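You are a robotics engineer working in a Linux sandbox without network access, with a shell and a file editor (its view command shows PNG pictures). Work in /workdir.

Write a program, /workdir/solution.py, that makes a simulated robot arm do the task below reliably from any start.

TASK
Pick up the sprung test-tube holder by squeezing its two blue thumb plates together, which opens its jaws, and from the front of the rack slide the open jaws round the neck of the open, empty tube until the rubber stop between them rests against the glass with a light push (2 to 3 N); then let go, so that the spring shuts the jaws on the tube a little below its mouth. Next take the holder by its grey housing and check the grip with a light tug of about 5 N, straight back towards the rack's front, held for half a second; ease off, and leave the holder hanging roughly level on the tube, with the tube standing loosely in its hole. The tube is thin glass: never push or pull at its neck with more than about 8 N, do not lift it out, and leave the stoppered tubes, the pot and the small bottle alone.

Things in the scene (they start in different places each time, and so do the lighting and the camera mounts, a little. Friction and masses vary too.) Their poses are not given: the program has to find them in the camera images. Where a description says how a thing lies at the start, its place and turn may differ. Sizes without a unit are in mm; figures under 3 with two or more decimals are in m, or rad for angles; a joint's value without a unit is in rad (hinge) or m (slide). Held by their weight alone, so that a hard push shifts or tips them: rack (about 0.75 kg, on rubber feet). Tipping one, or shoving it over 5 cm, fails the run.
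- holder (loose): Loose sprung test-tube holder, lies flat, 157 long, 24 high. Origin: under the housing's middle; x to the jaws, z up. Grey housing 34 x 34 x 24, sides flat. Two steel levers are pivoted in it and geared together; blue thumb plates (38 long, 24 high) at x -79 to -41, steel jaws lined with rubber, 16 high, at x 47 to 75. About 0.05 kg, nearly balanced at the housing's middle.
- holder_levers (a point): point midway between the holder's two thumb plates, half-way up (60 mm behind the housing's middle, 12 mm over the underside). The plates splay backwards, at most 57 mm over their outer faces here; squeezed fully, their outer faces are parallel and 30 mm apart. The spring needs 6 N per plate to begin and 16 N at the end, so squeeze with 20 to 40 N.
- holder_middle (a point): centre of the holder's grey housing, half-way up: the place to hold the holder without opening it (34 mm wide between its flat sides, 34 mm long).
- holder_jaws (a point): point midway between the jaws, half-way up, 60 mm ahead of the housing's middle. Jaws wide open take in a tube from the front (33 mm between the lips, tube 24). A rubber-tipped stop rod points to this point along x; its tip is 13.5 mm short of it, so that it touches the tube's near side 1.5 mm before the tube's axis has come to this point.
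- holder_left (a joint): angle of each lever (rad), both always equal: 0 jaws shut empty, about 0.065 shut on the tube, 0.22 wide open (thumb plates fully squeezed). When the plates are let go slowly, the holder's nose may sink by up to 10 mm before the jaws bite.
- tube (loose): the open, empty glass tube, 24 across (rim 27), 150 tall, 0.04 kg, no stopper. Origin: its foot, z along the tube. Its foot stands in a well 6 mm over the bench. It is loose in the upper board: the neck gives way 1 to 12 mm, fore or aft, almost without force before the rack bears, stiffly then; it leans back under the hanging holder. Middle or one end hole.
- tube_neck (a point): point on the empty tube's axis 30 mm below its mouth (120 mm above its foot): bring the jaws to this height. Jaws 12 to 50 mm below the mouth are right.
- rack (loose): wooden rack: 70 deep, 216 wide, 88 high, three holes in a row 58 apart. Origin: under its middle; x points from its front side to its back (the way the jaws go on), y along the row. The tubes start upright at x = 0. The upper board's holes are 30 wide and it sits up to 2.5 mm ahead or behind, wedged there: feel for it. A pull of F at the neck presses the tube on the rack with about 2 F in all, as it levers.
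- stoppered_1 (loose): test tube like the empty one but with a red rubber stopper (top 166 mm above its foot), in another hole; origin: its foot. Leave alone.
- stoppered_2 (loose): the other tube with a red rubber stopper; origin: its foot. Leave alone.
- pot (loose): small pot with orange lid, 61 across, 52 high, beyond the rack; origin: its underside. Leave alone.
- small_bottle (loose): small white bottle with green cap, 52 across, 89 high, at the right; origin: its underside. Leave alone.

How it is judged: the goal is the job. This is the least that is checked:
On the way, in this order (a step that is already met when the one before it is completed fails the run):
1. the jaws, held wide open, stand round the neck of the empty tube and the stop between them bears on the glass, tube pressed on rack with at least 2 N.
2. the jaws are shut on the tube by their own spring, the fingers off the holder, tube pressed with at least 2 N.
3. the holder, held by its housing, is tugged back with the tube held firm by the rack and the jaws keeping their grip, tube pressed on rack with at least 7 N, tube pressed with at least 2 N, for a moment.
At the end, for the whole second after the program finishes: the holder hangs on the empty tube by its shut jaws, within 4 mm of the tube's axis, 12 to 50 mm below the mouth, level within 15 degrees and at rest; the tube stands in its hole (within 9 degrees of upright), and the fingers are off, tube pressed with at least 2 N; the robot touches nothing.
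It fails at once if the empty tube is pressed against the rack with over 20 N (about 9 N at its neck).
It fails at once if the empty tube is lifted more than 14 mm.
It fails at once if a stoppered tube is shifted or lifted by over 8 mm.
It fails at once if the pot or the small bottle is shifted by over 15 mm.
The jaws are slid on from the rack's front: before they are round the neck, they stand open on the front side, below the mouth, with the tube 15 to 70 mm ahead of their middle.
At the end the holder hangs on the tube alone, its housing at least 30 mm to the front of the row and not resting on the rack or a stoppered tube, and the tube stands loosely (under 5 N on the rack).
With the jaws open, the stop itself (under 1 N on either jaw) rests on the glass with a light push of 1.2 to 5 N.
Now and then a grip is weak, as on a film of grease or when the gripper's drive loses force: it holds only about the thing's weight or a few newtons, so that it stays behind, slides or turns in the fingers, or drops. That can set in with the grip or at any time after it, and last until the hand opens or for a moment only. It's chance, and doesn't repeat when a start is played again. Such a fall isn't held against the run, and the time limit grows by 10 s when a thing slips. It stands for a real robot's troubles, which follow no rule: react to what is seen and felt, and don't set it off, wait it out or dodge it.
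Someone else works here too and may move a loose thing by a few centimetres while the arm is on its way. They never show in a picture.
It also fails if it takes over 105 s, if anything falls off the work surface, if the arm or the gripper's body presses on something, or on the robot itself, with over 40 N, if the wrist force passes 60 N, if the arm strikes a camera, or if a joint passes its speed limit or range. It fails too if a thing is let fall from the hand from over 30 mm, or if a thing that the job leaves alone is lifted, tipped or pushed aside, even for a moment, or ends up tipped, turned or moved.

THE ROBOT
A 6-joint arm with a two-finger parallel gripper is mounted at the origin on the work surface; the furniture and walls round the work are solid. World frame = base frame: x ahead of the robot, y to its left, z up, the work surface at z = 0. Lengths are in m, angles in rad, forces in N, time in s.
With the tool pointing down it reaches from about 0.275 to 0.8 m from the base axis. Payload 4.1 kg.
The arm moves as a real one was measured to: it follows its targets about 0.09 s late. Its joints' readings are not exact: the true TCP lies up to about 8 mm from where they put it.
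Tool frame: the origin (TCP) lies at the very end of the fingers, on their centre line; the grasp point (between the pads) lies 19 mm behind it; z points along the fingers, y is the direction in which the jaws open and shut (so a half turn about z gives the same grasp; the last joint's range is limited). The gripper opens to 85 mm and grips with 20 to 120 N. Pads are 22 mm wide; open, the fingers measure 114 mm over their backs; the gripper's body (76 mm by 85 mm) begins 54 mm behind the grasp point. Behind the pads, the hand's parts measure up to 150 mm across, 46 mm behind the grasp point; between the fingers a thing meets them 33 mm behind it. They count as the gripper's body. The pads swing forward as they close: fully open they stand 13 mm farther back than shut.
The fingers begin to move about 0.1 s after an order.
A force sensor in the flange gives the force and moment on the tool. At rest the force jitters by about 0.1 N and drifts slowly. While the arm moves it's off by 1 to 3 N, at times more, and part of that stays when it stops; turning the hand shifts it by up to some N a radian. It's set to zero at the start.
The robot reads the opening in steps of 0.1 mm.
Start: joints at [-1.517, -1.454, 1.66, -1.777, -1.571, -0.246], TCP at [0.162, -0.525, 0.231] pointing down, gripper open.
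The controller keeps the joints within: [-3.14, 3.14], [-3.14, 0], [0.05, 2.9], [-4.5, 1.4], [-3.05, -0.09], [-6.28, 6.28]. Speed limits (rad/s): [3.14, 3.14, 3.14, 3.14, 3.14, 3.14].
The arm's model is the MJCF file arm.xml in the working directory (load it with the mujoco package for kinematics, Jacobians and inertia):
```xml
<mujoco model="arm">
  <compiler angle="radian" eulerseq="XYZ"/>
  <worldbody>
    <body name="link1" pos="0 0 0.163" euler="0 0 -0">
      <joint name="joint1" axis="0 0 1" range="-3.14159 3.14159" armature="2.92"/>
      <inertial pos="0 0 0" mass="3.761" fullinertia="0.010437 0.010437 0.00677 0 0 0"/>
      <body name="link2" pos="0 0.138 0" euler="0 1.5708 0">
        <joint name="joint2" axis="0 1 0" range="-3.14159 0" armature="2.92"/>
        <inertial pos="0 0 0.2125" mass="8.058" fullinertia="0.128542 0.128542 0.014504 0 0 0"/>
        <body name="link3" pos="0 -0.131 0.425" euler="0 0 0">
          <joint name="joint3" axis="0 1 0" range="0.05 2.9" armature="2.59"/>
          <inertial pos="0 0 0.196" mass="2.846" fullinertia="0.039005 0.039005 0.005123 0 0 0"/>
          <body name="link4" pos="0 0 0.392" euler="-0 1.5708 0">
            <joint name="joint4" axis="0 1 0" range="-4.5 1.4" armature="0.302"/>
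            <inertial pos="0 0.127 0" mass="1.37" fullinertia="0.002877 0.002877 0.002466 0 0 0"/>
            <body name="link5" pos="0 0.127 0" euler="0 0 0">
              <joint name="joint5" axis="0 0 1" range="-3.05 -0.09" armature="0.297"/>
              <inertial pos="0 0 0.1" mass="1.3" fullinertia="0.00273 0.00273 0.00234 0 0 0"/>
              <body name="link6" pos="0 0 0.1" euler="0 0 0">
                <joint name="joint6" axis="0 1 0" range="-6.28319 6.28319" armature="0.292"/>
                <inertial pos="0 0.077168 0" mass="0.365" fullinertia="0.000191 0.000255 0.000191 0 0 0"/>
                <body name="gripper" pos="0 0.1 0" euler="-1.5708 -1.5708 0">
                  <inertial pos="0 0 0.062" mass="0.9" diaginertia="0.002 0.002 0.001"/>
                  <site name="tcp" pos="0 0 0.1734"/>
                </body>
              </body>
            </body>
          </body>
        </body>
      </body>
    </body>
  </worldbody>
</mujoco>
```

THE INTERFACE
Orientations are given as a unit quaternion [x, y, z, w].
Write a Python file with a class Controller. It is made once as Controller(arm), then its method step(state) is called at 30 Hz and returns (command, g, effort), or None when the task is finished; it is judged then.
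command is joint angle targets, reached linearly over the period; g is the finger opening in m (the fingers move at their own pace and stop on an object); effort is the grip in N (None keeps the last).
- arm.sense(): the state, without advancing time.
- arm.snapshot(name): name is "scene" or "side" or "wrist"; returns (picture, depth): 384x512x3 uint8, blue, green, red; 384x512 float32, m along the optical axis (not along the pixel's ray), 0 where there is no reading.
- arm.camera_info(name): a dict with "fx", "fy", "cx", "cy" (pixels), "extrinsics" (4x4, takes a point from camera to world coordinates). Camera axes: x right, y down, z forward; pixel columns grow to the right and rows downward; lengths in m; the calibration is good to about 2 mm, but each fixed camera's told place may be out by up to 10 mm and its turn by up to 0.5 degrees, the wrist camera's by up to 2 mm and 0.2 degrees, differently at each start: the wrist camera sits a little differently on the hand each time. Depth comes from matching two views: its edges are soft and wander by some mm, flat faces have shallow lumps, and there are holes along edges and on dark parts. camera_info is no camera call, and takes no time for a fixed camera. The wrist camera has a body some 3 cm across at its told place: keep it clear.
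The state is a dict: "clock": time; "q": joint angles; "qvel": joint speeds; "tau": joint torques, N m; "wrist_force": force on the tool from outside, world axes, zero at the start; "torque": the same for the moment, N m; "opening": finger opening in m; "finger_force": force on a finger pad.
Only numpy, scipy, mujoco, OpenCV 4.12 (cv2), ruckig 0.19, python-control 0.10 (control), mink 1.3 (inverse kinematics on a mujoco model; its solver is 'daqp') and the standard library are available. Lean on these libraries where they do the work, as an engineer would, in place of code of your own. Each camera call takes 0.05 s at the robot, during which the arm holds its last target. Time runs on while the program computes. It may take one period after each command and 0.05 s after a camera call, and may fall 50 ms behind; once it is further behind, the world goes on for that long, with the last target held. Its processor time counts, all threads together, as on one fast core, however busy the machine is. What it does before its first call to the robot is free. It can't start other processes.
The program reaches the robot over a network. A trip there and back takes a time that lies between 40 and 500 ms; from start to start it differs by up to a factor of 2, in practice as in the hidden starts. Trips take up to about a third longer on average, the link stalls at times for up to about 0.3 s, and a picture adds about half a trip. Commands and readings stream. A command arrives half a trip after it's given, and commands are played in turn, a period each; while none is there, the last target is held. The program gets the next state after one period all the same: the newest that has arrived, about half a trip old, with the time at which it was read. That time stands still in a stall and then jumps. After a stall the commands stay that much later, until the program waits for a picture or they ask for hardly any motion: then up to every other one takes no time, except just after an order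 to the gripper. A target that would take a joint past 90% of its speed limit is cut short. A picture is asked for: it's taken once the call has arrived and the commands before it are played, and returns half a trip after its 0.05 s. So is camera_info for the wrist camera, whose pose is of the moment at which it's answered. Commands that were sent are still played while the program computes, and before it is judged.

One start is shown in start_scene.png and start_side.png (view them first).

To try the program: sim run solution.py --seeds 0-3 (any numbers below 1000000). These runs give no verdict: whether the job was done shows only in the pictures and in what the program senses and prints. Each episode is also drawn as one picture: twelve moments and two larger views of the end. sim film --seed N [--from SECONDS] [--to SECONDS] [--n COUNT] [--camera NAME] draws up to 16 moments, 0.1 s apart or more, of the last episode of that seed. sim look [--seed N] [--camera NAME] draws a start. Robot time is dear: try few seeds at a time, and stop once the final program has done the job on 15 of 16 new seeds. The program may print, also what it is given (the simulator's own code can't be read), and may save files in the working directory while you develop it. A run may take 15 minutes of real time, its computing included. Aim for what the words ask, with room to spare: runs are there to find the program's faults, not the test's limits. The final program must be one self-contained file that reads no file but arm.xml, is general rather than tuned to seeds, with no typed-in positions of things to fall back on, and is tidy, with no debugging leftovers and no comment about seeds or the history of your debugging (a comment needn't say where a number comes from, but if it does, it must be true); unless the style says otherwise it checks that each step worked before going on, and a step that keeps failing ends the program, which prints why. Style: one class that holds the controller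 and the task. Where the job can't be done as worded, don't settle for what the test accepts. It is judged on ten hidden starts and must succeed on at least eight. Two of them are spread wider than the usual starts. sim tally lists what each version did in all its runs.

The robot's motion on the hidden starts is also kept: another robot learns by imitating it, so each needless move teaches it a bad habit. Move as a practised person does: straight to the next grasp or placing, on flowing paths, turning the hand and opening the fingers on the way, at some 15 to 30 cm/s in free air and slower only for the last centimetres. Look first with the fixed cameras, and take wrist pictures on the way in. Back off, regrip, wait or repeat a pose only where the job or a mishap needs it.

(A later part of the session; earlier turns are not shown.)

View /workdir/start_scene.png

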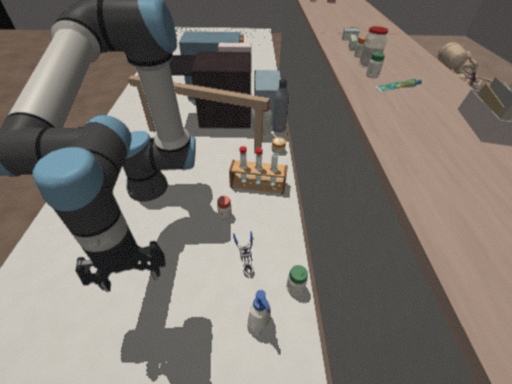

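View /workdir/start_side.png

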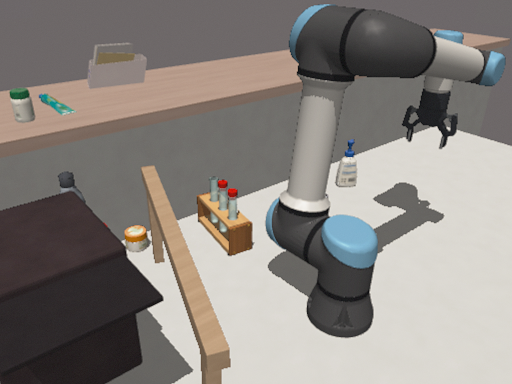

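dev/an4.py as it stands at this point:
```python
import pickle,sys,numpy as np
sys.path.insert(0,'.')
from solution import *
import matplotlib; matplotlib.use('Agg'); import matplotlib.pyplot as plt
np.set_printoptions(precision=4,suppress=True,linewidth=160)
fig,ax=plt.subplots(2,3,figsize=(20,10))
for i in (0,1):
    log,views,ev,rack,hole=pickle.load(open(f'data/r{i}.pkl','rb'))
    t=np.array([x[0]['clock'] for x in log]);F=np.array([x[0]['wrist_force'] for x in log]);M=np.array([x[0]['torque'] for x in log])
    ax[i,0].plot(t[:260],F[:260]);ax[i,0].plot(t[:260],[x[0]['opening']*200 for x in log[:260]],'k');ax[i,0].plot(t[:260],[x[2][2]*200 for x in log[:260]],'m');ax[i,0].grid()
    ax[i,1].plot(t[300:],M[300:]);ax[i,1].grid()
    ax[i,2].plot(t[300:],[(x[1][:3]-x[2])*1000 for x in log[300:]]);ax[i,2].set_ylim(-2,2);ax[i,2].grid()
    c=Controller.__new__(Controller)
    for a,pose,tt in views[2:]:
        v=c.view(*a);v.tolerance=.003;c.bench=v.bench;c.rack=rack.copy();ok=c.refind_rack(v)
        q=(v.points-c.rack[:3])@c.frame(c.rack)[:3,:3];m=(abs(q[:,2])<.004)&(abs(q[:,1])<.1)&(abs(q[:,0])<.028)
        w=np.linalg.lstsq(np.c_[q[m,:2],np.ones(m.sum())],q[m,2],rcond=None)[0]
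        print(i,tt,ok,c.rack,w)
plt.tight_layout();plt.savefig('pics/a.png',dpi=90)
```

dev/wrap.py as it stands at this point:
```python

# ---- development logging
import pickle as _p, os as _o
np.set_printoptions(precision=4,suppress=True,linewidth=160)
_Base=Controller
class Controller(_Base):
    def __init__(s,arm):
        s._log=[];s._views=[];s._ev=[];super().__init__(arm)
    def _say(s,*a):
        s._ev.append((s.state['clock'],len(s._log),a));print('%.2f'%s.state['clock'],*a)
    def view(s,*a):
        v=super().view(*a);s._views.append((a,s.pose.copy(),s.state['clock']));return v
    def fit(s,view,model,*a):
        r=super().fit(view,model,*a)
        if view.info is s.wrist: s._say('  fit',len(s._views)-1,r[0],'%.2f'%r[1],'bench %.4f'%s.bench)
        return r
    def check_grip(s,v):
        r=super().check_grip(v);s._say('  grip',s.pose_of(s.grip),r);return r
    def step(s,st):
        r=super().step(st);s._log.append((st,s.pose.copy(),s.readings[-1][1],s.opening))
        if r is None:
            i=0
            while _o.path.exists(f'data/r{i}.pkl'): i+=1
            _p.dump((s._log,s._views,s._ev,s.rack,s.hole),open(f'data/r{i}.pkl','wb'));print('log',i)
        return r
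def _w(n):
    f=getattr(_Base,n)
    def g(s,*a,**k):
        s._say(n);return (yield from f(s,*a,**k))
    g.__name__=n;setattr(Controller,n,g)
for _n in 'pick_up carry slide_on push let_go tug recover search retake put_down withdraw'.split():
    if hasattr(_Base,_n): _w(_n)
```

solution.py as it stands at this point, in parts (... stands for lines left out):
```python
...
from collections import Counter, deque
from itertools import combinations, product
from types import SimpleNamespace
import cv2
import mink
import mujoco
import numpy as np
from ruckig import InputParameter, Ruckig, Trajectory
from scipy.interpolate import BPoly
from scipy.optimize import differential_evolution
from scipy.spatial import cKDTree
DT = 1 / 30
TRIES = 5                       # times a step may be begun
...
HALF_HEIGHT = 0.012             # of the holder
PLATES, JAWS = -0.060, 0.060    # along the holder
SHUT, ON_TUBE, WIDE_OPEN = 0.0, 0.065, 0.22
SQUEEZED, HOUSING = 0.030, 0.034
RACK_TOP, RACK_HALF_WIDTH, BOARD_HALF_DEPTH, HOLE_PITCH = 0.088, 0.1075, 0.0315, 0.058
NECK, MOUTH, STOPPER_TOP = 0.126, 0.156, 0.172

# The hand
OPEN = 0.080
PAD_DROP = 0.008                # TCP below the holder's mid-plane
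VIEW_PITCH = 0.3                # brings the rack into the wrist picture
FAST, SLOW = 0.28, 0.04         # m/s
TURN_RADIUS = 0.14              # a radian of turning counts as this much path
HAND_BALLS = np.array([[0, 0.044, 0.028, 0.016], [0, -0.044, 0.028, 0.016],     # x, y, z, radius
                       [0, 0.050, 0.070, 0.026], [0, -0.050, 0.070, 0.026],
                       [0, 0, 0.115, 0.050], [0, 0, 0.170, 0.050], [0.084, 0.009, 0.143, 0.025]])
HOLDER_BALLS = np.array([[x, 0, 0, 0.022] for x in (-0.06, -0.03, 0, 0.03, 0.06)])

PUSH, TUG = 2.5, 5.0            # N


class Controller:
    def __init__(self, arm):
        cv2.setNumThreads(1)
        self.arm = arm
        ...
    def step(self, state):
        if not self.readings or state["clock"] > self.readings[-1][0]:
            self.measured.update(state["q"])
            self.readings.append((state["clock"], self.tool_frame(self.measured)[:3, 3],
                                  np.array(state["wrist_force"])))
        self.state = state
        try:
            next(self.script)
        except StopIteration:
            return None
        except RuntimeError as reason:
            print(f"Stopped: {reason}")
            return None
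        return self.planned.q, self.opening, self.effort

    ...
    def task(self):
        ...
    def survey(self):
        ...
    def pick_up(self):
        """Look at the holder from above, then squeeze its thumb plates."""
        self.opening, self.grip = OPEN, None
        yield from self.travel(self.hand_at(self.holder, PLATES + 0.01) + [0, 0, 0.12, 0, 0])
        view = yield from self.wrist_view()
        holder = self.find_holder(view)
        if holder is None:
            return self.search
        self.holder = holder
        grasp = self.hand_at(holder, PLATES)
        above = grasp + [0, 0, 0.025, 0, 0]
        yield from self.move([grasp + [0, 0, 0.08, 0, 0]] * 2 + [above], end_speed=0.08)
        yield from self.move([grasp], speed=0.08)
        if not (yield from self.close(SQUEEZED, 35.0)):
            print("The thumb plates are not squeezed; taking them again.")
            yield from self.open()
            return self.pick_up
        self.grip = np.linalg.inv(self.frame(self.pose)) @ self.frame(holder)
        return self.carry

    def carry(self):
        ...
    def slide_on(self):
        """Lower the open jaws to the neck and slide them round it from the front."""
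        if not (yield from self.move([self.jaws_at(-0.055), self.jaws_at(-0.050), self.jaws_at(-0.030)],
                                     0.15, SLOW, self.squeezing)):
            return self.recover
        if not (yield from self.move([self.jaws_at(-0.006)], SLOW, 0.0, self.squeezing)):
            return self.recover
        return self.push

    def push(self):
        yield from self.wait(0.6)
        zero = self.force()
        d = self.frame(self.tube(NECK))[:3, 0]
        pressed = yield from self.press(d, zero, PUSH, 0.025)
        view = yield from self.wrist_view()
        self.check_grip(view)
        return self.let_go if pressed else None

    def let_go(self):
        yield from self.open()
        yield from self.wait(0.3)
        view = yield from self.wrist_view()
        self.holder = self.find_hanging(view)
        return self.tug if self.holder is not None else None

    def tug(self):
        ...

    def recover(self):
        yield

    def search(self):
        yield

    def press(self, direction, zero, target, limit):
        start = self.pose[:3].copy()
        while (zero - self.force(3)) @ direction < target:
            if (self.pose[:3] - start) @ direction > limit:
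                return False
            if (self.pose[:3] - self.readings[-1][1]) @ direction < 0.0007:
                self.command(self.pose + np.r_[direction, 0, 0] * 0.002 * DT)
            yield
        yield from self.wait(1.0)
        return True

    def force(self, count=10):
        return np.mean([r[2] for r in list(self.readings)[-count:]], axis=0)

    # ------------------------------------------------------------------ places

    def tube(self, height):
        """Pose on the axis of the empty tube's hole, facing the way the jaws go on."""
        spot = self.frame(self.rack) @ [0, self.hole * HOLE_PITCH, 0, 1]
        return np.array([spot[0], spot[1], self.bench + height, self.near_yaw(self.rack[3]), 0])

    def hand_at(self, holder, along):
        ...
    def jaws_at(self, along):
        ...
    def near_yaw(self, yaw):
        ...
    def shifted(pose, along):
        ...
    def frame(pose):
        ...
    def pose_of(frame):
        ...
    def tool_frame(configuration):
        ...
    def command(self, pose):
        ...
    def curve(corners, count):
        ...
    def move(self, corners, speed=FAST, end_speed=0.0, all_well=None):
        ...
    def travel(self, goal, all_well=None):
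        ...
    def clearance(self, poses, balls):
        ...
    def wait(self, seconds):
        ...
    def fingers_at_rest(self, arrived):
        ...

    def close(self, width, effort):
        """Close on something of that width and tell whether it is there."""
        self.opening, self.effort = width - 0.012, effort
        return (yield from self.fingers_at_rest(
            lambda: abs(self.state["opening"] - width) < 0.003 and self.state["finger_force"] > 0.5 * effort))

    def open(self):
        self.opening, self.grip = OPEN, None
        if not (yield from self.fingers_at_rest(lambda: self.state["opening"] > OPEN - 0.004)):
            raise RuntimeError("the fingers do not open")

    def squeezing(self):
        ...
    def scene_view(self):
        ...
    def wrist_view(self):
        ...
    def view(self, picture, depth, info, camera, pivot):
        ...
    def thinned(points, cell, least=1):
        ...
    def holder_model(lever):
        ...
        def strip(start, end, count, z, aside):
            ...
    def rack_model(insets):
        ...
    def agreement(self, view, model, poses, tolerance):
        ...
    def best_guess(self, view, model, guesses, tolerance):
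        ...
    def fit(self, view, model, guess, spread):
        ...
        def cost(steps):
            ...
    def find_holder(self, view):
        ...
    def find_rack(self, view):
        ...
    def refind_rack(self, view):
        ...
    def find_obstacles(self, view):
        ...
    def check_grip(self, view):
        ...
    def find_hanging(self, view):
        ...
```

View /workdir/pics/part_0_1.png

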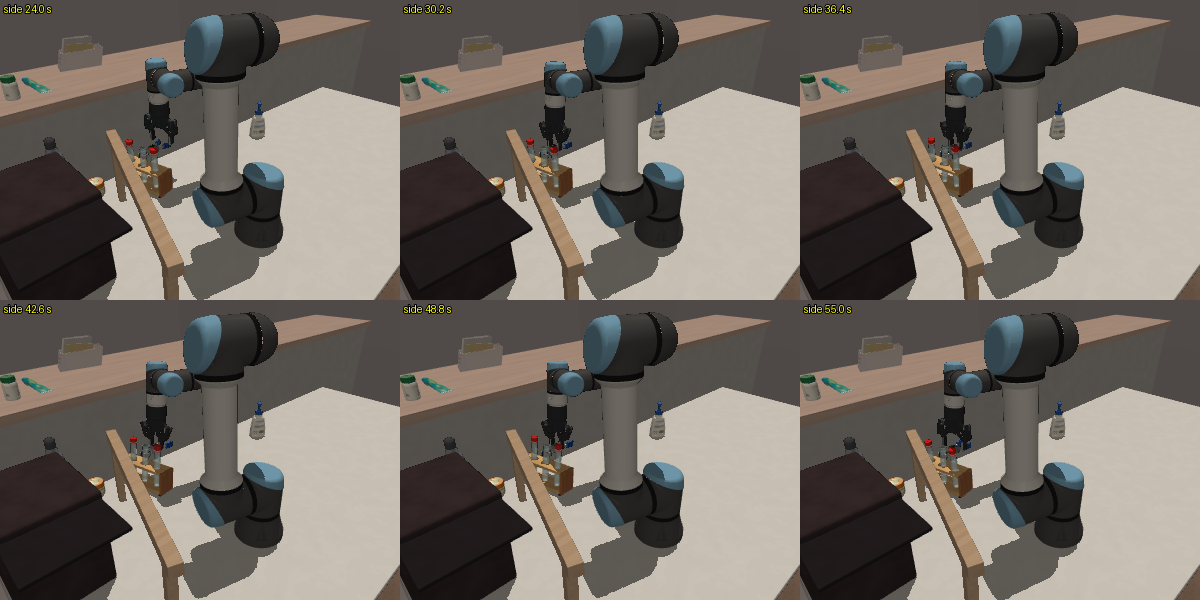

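```bash
cd /workdir; cat > dev/an5.py <<'E'
import pickle,sys,numpy as np
import matplotlib; matplotlib.use('Agg'); import matplotlib.pyplot as plt
np.set_printoptions(precision=4,suppress=True,linewidth=160)
fig,ax=plt.subplots(2,4,figsize=(22,10))
for i in (0,1):
    log,views,ev,rack,hole=pickle.load(open(f'data/r{i}.pkl','rb'))
    t=np.array([x[0]['clock'] for x in log]);F=np.array([x[0]['wrist_force'] for x in log]);M=np.array([x[0]['torque'] for x in log])
    d=np.array([np.cos(rack[3]),np.sin(rack[3]),0]);r=np.array([d[1],-d[0],0]);X=(np.array([x[2] for x in log])-rack[:3])@d*1000
    E={e[2][0]:e[1] for e in ev}
    a,b=E['push']-25,E['let_go'];z=slice(E['push']+20,E['push']+200)
    f=(F-F[z].mean(0))@d;m=(M-M[z].mean(0))@r;fz=F[:,2]-F[z,2].mean()
    ax[i,0].plot(X[a:b],f[a:b],'.',X[a:b],m[a:b]/.2,'.',X[a:b],fz[a:b],'.',ms=3);ax[i,0].grid();ax[i,0].set_xlim(-118,-110)
    ax[i,1].plot(t[a:b],f[a:b],t[a:b],m[a:b]/.2);ax[i,1].grid()
    print('push',f[b-30:b-3].mean(),fz[b-30:b-3].mean(),m[b-30:b-3].mean())
    op=np.array([x[0]['opening'] for x in log]);g=np.array([x[3] for x in log])
    k=[j for j in range(E['tug'],len(log)) if g[j]<.04][0];z=slice(k-3,k+5)
    f=(F-F[z].mean(0))@d;m=(M-M[z].mean(0))@r;fz=F[:,2]-F[z,2].mean()
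    for L in (.168,.2): ax[i,2].plot(X[k:],(m-f*L-fz*(.06+L*.15))[k:],'.',ms=3)
    ax[i,2].grid();ax[i,3].plot(X[k:],f[k:],'.',X[k:],fz[k:],'.',ms=3);ax[i,3].grid()
    k=np.argmax(g<.04);print([(j-k,round(t[j],3),round(op[j]*1000,1),round(log[j][0]['finger_force']),round(F[j,2],1)) for j in range(k,k+25)].__repr__().replace('np.float64',''))
plt.tight_layout();plt.savefig('pics/a.png',dpi=85)
E
python dev/an5.py
```

View /workdir/pics/a.png

```text
push -2.4383533143835803 0.8440489212673427 -0.647070418194811
[(np.int64(0), (4.525), (80.0), 0, (-0.2)), (np.int64(1), (4.55), (80.0), 0, (-0.5)), (np.int64(2), (4.583), (80.0), 0, (-0.4)), (np.int64(3), (4.608), (80.0), 0, (-0.2)), (np.int64(4), (4.642), (80.0), 0, (-0.6)), (np.int64(5), (4.675), (80.0), 0, (-1.0)), (np.int64(6), (4.725), (80.0), 0, (-0.5)), (np.int64(7), (4.758), (80.0), 0, (-0.7)), (np.int64(8), (4.783), (80.0), 0, (-0.7)), (np.int64(9), (4.817), (79.4), 0, (-0.5)), (np.int64(10), (4.85), (75.5), 0, (-0.4)), (np.int64(11), (4.875), (72.1), 0, (-0.2)), (np.int64(12), (4.908), (67.5), 0, (-0.4)), (np.int64(13), (4.95), (61.5), 5, (-0.1)), (np.int64(14), (4.983), (56.6), 8, (14.7)), (np.int64(15), (5.017), (51.7), 10, (17.7)), (np.int64(16), (5.05), (46.6), 11, (18.4)), (np.int64(17), (5.083), (41.3), 11, (18.3)), (np.int64(18), (5.092), (40.2), 12, (18.9)), (np.int64(19), (5.117), (36.2), 13, (19.7)), (np.int64(20), (5.15), (31.0), 16, (23.8)), (np.int64(21), (5.217), (28.3), 33, (24.2)), (np.int64(22), (5.25), (28.3), 33, (23.8)), (np.int64(23), (5.283), (28.3), 33, (23.6)), (np.int64(24), (5.317), (28.3), 33, (23.8))]
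push -2.8958837164088522 0.4122600043794884 -0.6330486772934463
[(np.int64(0), (4.767), (80.0), 0, (0.6)), (np.int64(1), (4.8), (80.0), 0, (0.9)), (np.int64(2), (4.833), (80.0), 0, (0.7)), (np.int64(3), (4.867), (80.0), 0, (0.4)), (np.int64(4), (4.9), (80.0), 0, (0.5)), (np.int64(5), (4.933), (80.0), 0, (0.2)), (np.int64(6), (4.967), (80.0), 0, (0.1)), (np.int64(7), (5.0), (80.0), 0, (0.4)), (np.int64(8), (5.033), (80.0), 0, (0.1)), (np.int64(9), (5.067), (80.0), 0, (-0.1)), (np.int64(10), (5.1), (80.0), 0, (-0.3)), (np.int64(11), (5.133), (80.0), 0, (0.5)), (np.int64(12), (5.167), (80.0), 0, (0.3)), (np.int64(13), (5.2), (77.7), 0, (0.3)), (np.int64(14), (5.233), (73.1), 0, (0.7)), (np.int64(15), (5.25), (71.0), 0, (0.4)), (np.int64(16), (5.283), (66.3), 0, (0.4)), (np.int64(17), (5.317), (61.5), 3, (1.4)), (np.int64(18), (5.35), (56.6), 8, (14.1)), (np.int64(19), (5.392), (50.4), 10, (16.8)), (np.int64(20), (5.425), (45.3), 11, (19.0)), (np.int64(21), (5.458), (40.2), 13, (20.2)), (np.int64(22), (5.483), (36.2), 13, (19.5)), (np.int64(23), (5.492), (34.9), 14, (21.4)), (np.int64(24), (5.525), (29.8), 17, (25.9))]
```

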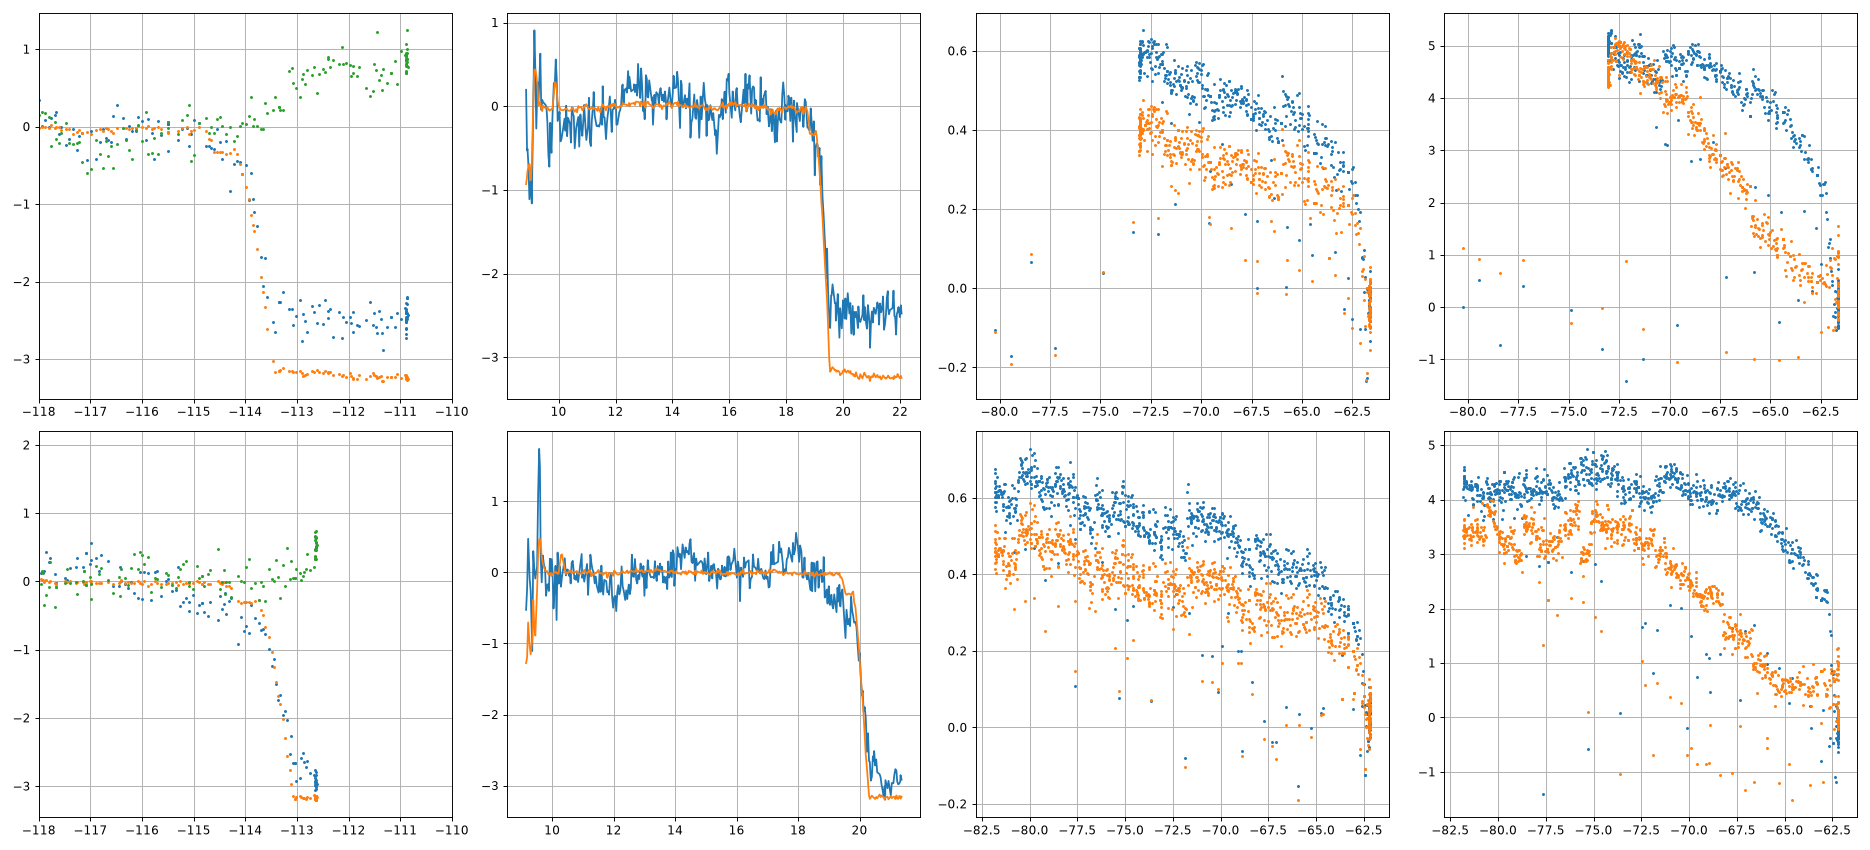

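```bash
cd /workdir; python - <<'E'
import re
s=open('solution.py').read()
s=s.replace('''            self.readings.append((state["clock"], self.tool_frame(self.measured)[:3, 3],
                                  np.array(state["wrist_force"])))''','''            self.readings.append(SimpleNamespace(
                time=state["clock"], place=self.tool_frame(self.measured)[:3, 3], opening=state["opening"],
                wrench=np.r_[state["wrist_force"], state["torque"]]))''')
s=s.replace('self.readings[-1][0]:','self.readings[-1].time:')
s=s.replace('''        grasp = self.hand_at(holder, PLATES)
''','''        grasp = self.hand_at(holder, PLATES) - [0, 0, PAD_SWING, 0, 0]
''')
s=s.replace('PAD_DROP = 0.008                # TCP below the holder\'s mid-plane','''PAD_DROP = 0.006                # TCP below the holder's mid-plane
PAD_SWING = 0.006               # how far the pads advance while they squeeze the plates''')
s=s.replace('''        if not (yield from self.close(SQUEEZED, 35.0)):
            print''','''        if not (yield from self.squeeze()):
            print''')
s=s.replace('''    def open(self):''','''    def squeeze(self):
        """Close on the thumb plates, drawing the hand back by as much as the pads advance."""
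        self.opening, self.effort = SQUEEZED - 0.012, 35.0
        yield from self.wait(0.07)
        yield from self.move([self.pose + np.r_[PAD_SWING * self.frame(self.pose)[:3, 2], 0, 0]], 0.025)
        return (yield from self.close(SQUEEZED, 35.0))

    def open(self):''')
a=s.index('    def push(self):');b=s.index('    def let_go')
s=s[:a]+'''    def push(self):
        ahead = self.frame(self.tube(NECK))[:3, 0]
        zero = np.median([r.wrench for r in list(self.readings)[-12:]], axis=0)
        pressed = yield from self.feel(ahead, zero, PUSH, 0.016)
        view = yield from self.wrist_view()
        self.check_grip(view)
        return self.let_go

'''+s[b:]
s=s.replace("self.jaws_at(-0.006)], SLOW, 0.0","self.jaws_at(0.003)], SLOW, 0.0").replace("PUSH, TUG = 2.5, 5.0","PUSH, TUG = 2.2, 5.0")
a=s.index('    def press(');b=s.index('    # ------------------------------------------------------------------ places')
s=s[:a]+'''    def feel(self, direction, zero, target, limit):
        start, rate, borne = self.pose[:3].copy(), 0.0, None
        while True:
            reached = (self.readings[-1].place - start) @ direction
            force = np.cross([0, 0, 1], direction) @ (self.wrench(2) - zero)[3:] / 0.268 if reached > -0.0005 else 0.0
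            borne = None if force < 1.2 else reached if borne is None else borne
            if force >= target or reached > limit or borne is not None and reached > borne + 0.0012:
                return force
            lead = 0.0004 + (target - max(force, 0)) / 4200 + (0.0005 if force < 0.15 else 0)
            room = max(reached, 0) + lead - (self.pose[:3] - start) @ direction
            self.command(self.pose + np.r_[direction, 0, 0] * np.clip(room / 3, 0, 0.005 * DT))
            yield

    def wrench(self, count):
        return np.mean([r.wrench for r in list(self.readings)[-count:]], axis=0)

'''+s[b:]
open('solution.py','w').write(s)
w=open('dev/wrap.py').read().replace('s.readings[-1][1]','s.readings[-1].place');open('dev/wrap.py','w').write(w)
E
cat > dev/exp.py <<'E'

_B0=Controller
class Controller(_B0):
    def tug(self):
        grasp = self.hand_at(self.holder, 0.0); grasp[4] = 0.15
        yield from self.move([grasp], 0.15)
        yield from self.close(HOUSING, 70.0)
        zero=np.mean([r.wrench for r in self.readings if r.opening>.042][-6:],axis=0)
        d = self.frame(self.tube(NECK))[:3, 0];r=np.cross(d,[0,0,1])
        start = self.pose.copy();J=(self.frame(self.holder)@[JAWS,0,0,1]);Jh=np.linalg.inv(self.frame(start))@J
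        def at(s,dz,ph):
            p=start.copy();p[4]-=ph;p[:3]=0;p[:3]=J[:3]-d*s-[0,0,dz]-self.frame(p)[:3,:3]@Jh[:3];return p
        def rep(x,zero,pic):
            w=self.wrench(8)-zero;m=w[3:]@r+0;sl=None
            if pic:
                v=yield from self.wrist_view()
                q=(v.points-self.rack[:3])@self.frame(self.rack)[:3,:3];k=(abs(q[:,2])<.006)&(abs(q[:,1])<.1)&(abs(q[:,0]+.003)<.022)
                for b in range(3):
                    A=np.c_[q[:,:2],np.ones(len(q))];ww=np.linalg.lstsq(A[k],q[k,2],rcond=None)[0];k&=abs(A@ww-q[:,2])<.002
                sl=ww[0];h,_=_B0.fit(self,v,self.holder_model(ON_TUBE),self.holder,np.array([.008,.005,.008,.1,.15]));sl=(round(float(sl),3),round(float(h[4]),3))
            print('   ',np.array(x),'F %.2f Fd %.2f lat %.2f m %.3f'%(w[:3]@d,w[2],w[:3]@r,m),'rack,holder pitch',sl)
            return w[:3]@d,w[2]
        yield from self.wait(.4)
        yield from rep((0,0,0),zero,True)
        f=yield from self.feel(-d,zero,1.8,.008)
        s=(start[:3]-self.pose[:3])@d+.0008;dz=0;ph=0;seq=[]
        for n in range(9):
            seq.append((s,dz,ph));yield from self.move([at(s,dz,ph)],.01);yield from self.wait(.6)
            F,Fd=yield from rep((s*1000,dz*1000,ph),zero,True)
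            if F>5.3: break
            dz+=np.clip((4-Fd)*.0002,-.0004,.0006);ph+=.012
        yield from self.move([start], 0.02);yield from self.wait(.6);yield from rep((0,0,0),zero,True)
        yield from self.open();yield from self.wait(.4);yield from rep((0,0,0),zero,True)
        up=np.array([0,0,.07,0,0]);yield from self.move([self.shifted(start,-.06)+up-[0,0,0,0,.15]]);yield from self.move([start+up],.15);yield from self.wait(.6)
        zero=self.wrench(8)
        for x in seq[::2]:
            yield from self.move([at(*x)+up],.01);yield from self.wait(.6);yield from rep(x,zero,False)
E
cat solution.py dev/exp.py dev/wrap.py > dev/t.py; sim run dev/t.py --seeds 2-3;  python dev/pl.py 2 3
```

View /workdir/pics/a.png

```text
seed 2: ran (47.38 s, 0.32 s of it while the program computed)
  peaks (forces smoothed over 0.04 s; joint_speed as a share of its limit): {'wrist_N': 5.94, 'joint_speed': 0.55}; upsets: ['holder was moved 19 mm at 2.7 s']
  printed:
    0.00 pick_up
    3.27   fit 1 [ 0.4922 -0.2564  0.0173  3.9593 -0.0007] 1.00 bench 0.0054
    5.72 carry
    8.01   fit 2 [0.4664 0.0224 0.2094 1.3696 0.2978] 0.85 bench 0.0045
    8.01   grip [ 0.0643  0.0006  0.0052  0.0153 -0.0021] True
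    8.01   fit 2 [0.4367 0.1275 0.0924 1.3644 0.    ] 0.48 bench 0.0045
    8.01 slide_on
    10.58 push
    13.73   fit 3 [ 0.4825  0.0664  0.1302  1.3765 -0.007 ] 0.85 bench 0.0049
    13.73   grip [ 0.0629  0.0012  0.0049  0.0274 -0.0092] True
    13.73 let_go
    15.26   fit 4 [ 0.4846  0.0551  0.1233 -4.8663  0.0594] 0.89 bench 0.0050
    15.26 tug
        [0 0 0] F -0.30 Fd 1.55 lat 0.12 m 0.065 rack,holder pitch (-0.001, 0.081)
        [1.6759 0.     0.    ] F 3.40 Fd 1.07 lat 0.43 m 0.917 rack,holder pitch (0.006, 0.073)
        [1.6759 0.5859 0.012 ] F 3.92 Fd 3.06 lat -0.05 m 1.293 rack,holder pitch (0.005, 0.077)
        [1.6759 0.7738 0.024 ] F 4.08 Fd 3.09 lat 0.11 m 1.464 rack,holder pitch (0.005, 0.058)
        [1.6759 0.9566 0.036 ] F 4.63 Fd 3.63 lat 0.05 m 1.596 rack,holder pitch (0.005, 0.051)
        [1.6759 1.0312 0.048 ] F 4.49 Fd 3.78 lat -0.06 m 1.599 rack,holder pitch (0.005, 0.037)
        [1.6759 1.0743 0.06  ] F 4.58 Fd 3.24 lat 0.11 m 1.723 rack,holder pitch (0.004, 0.023)
        [1.6759 1.2254 0.072 ] F 4.95 Fd 3.63 lat 0.67 m 1.816 rack,holder pitch (0.004, 0.013)
        [1.6759 1.2997 0.084 ] F 4.73 Fd 3.01 lat 0.36 m 1.682 rack,holder pitch (0.001, 0.001)
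        [1.6759 1.4975 0.096 ] F 4.79 Fd 3.43 lat -0.08 m 1.735 rack,holder pitch (0.0, -0.018)
        [0 0 0] F -0.72 Fd -0.38 lat 0.26 m -0.434 rack,holder pitch (-0.001, 0.066)
        [0 0 0] F 0.50 Fd -0.04 lat 0.01 m -0.004 rack,holder pitch (0.0, 0.069)
        [0.0017 0.     0.    ] F -0.06 Fd 0.03 lat -0.07 m -0.024 rack,holder pitch None
        [0.0017 0.0008 0.024 ] F 0.21 Fd -0.08 lat 0.20 m 0.019 rack,holder pitch None
        [0.0017 0.001  0.048 ] F 0.33 Fd 0.13 lat 0.14 m 0.055 rack,holder pitch None
        [0.0017 0.0012 0.072 ] F 0.30 Fd -0.27 lat 0.17 m 0.086 rack,holder pitch None
        [0.0017 0.0015 0.096 ] F 0.45 Fd -0.34 lat 0.06 m 0.131 rack,holder pitch None
    Done: the holder hangs on the tube and has withstood the tug.
    log 3
seed 3: ran (36.9 s, 0.21 s of it while the program computed)
  peaks (forces smoothed over 0.04 s; joint_speed as a share of its limit): {'wrist_N': 8.3, 'joint_speed': 0.29}; upsets: ['holder was moved 25 mm at 2.0 s']
  printed:
    0.00 pick_up
    2.87   fit 1 [ 0.4184 -0.1995  0.0186  0.807  -0.0053] 0.96 bench 0.0067
    5.14 carry
    6.80   fit 2 [ 0.4806 -0.0723  0.2108  1.6277  0.301 ] 0.85 bench 0.0070
    6.80   grip [0.0647 0.     0.0052 0.0018 0.001 ] True
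    6.80   fit 2 [0.4239 0.0206 0.0947 1.6401 0.    ] 0.41 bench 0.0070
    6.80 slide_on
    9.25 push
    12.22   fit 3 [ 0.4852 -0.0254  0.1329  1.6427  0.0001] 0.85 bench 0.0068
    12.22   grip [0.0634 0.0001 0.0051 0.0044 0.0011] True
    12.22 let_go
    13.68   fit 4 [ 0.487  -0.0376  0.1226  1.6461  0.0528] 0.89 bench 0.0069
    13.68 tug
        [0 0 0] F -0.14 Fd 1.26 lat 0.08 m 0.104 rack,holder pitch (-0.0, 0.048)
        [1.6279 0.     0.    ] F 3.53 Fd 1.20 lat 0.25 m 1.025 rack,holder pitch (0.006, 0.07)
        [1.6279 0.5609 0.012 ] F 4.32 Fd 2.94 lat -0.15 m 1.467 rack,holder pitch (0.005, 0.059)
        [1.6279 0.7737 0.024 ] F 4.47 Fd 3.25 lat -0.21 m 1.571 rack,holder pitch (0.006, 0.047)
        [1.6279 0.9246 0.036 ] F 5.10 Fd 3.59 lat -0.07 m 1.778 rack,holder pitch (0.004, 0.039)
        [1.6279 1.0059 0.048 ] F 5.21 Fd 3.50 lat 0.12 m 1.836 rack,holder pitch (0.005, 0.035)
        [1.6279 1.1063 0.06  ] F 5.49 Fd 3.77 lat -0.09 m 1.888 rack,holder pitch (0.006, 0.021)
        [0 0 0] F -0.47 Fd 1.00 lat 0.16 m -0.184 rack,holder pitch (-0.001, 0.053)
        [0 0 0] F 0.25 Fd -0.03 lat 0.09 m 0.002 rack,holder pitch (-0.001, 0.051)
        [0.0016 0.     0.    ] F 0.02 Fd -0.12 lat -0.32 m -0.002 rack,holder pitch None
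        [0.0016 0.0008 0.024 ] F 0.21 Fd -0.31 lat -0.24 m 0.039 rack,holder pitch None
        [0.0016 0.001  0.048 ] F -0.03 Fd -0.19 lat -0.21 m 0.076 rack,holder pitch None
    Done: the holder hangs on the tube and has withstood the tug.
    log 2
seed 2 drawn, picture: /workdir/pics/film_13_2.png
seed 3 drawn, picture: /workdir/pics/film_13_3.png
2 run
```

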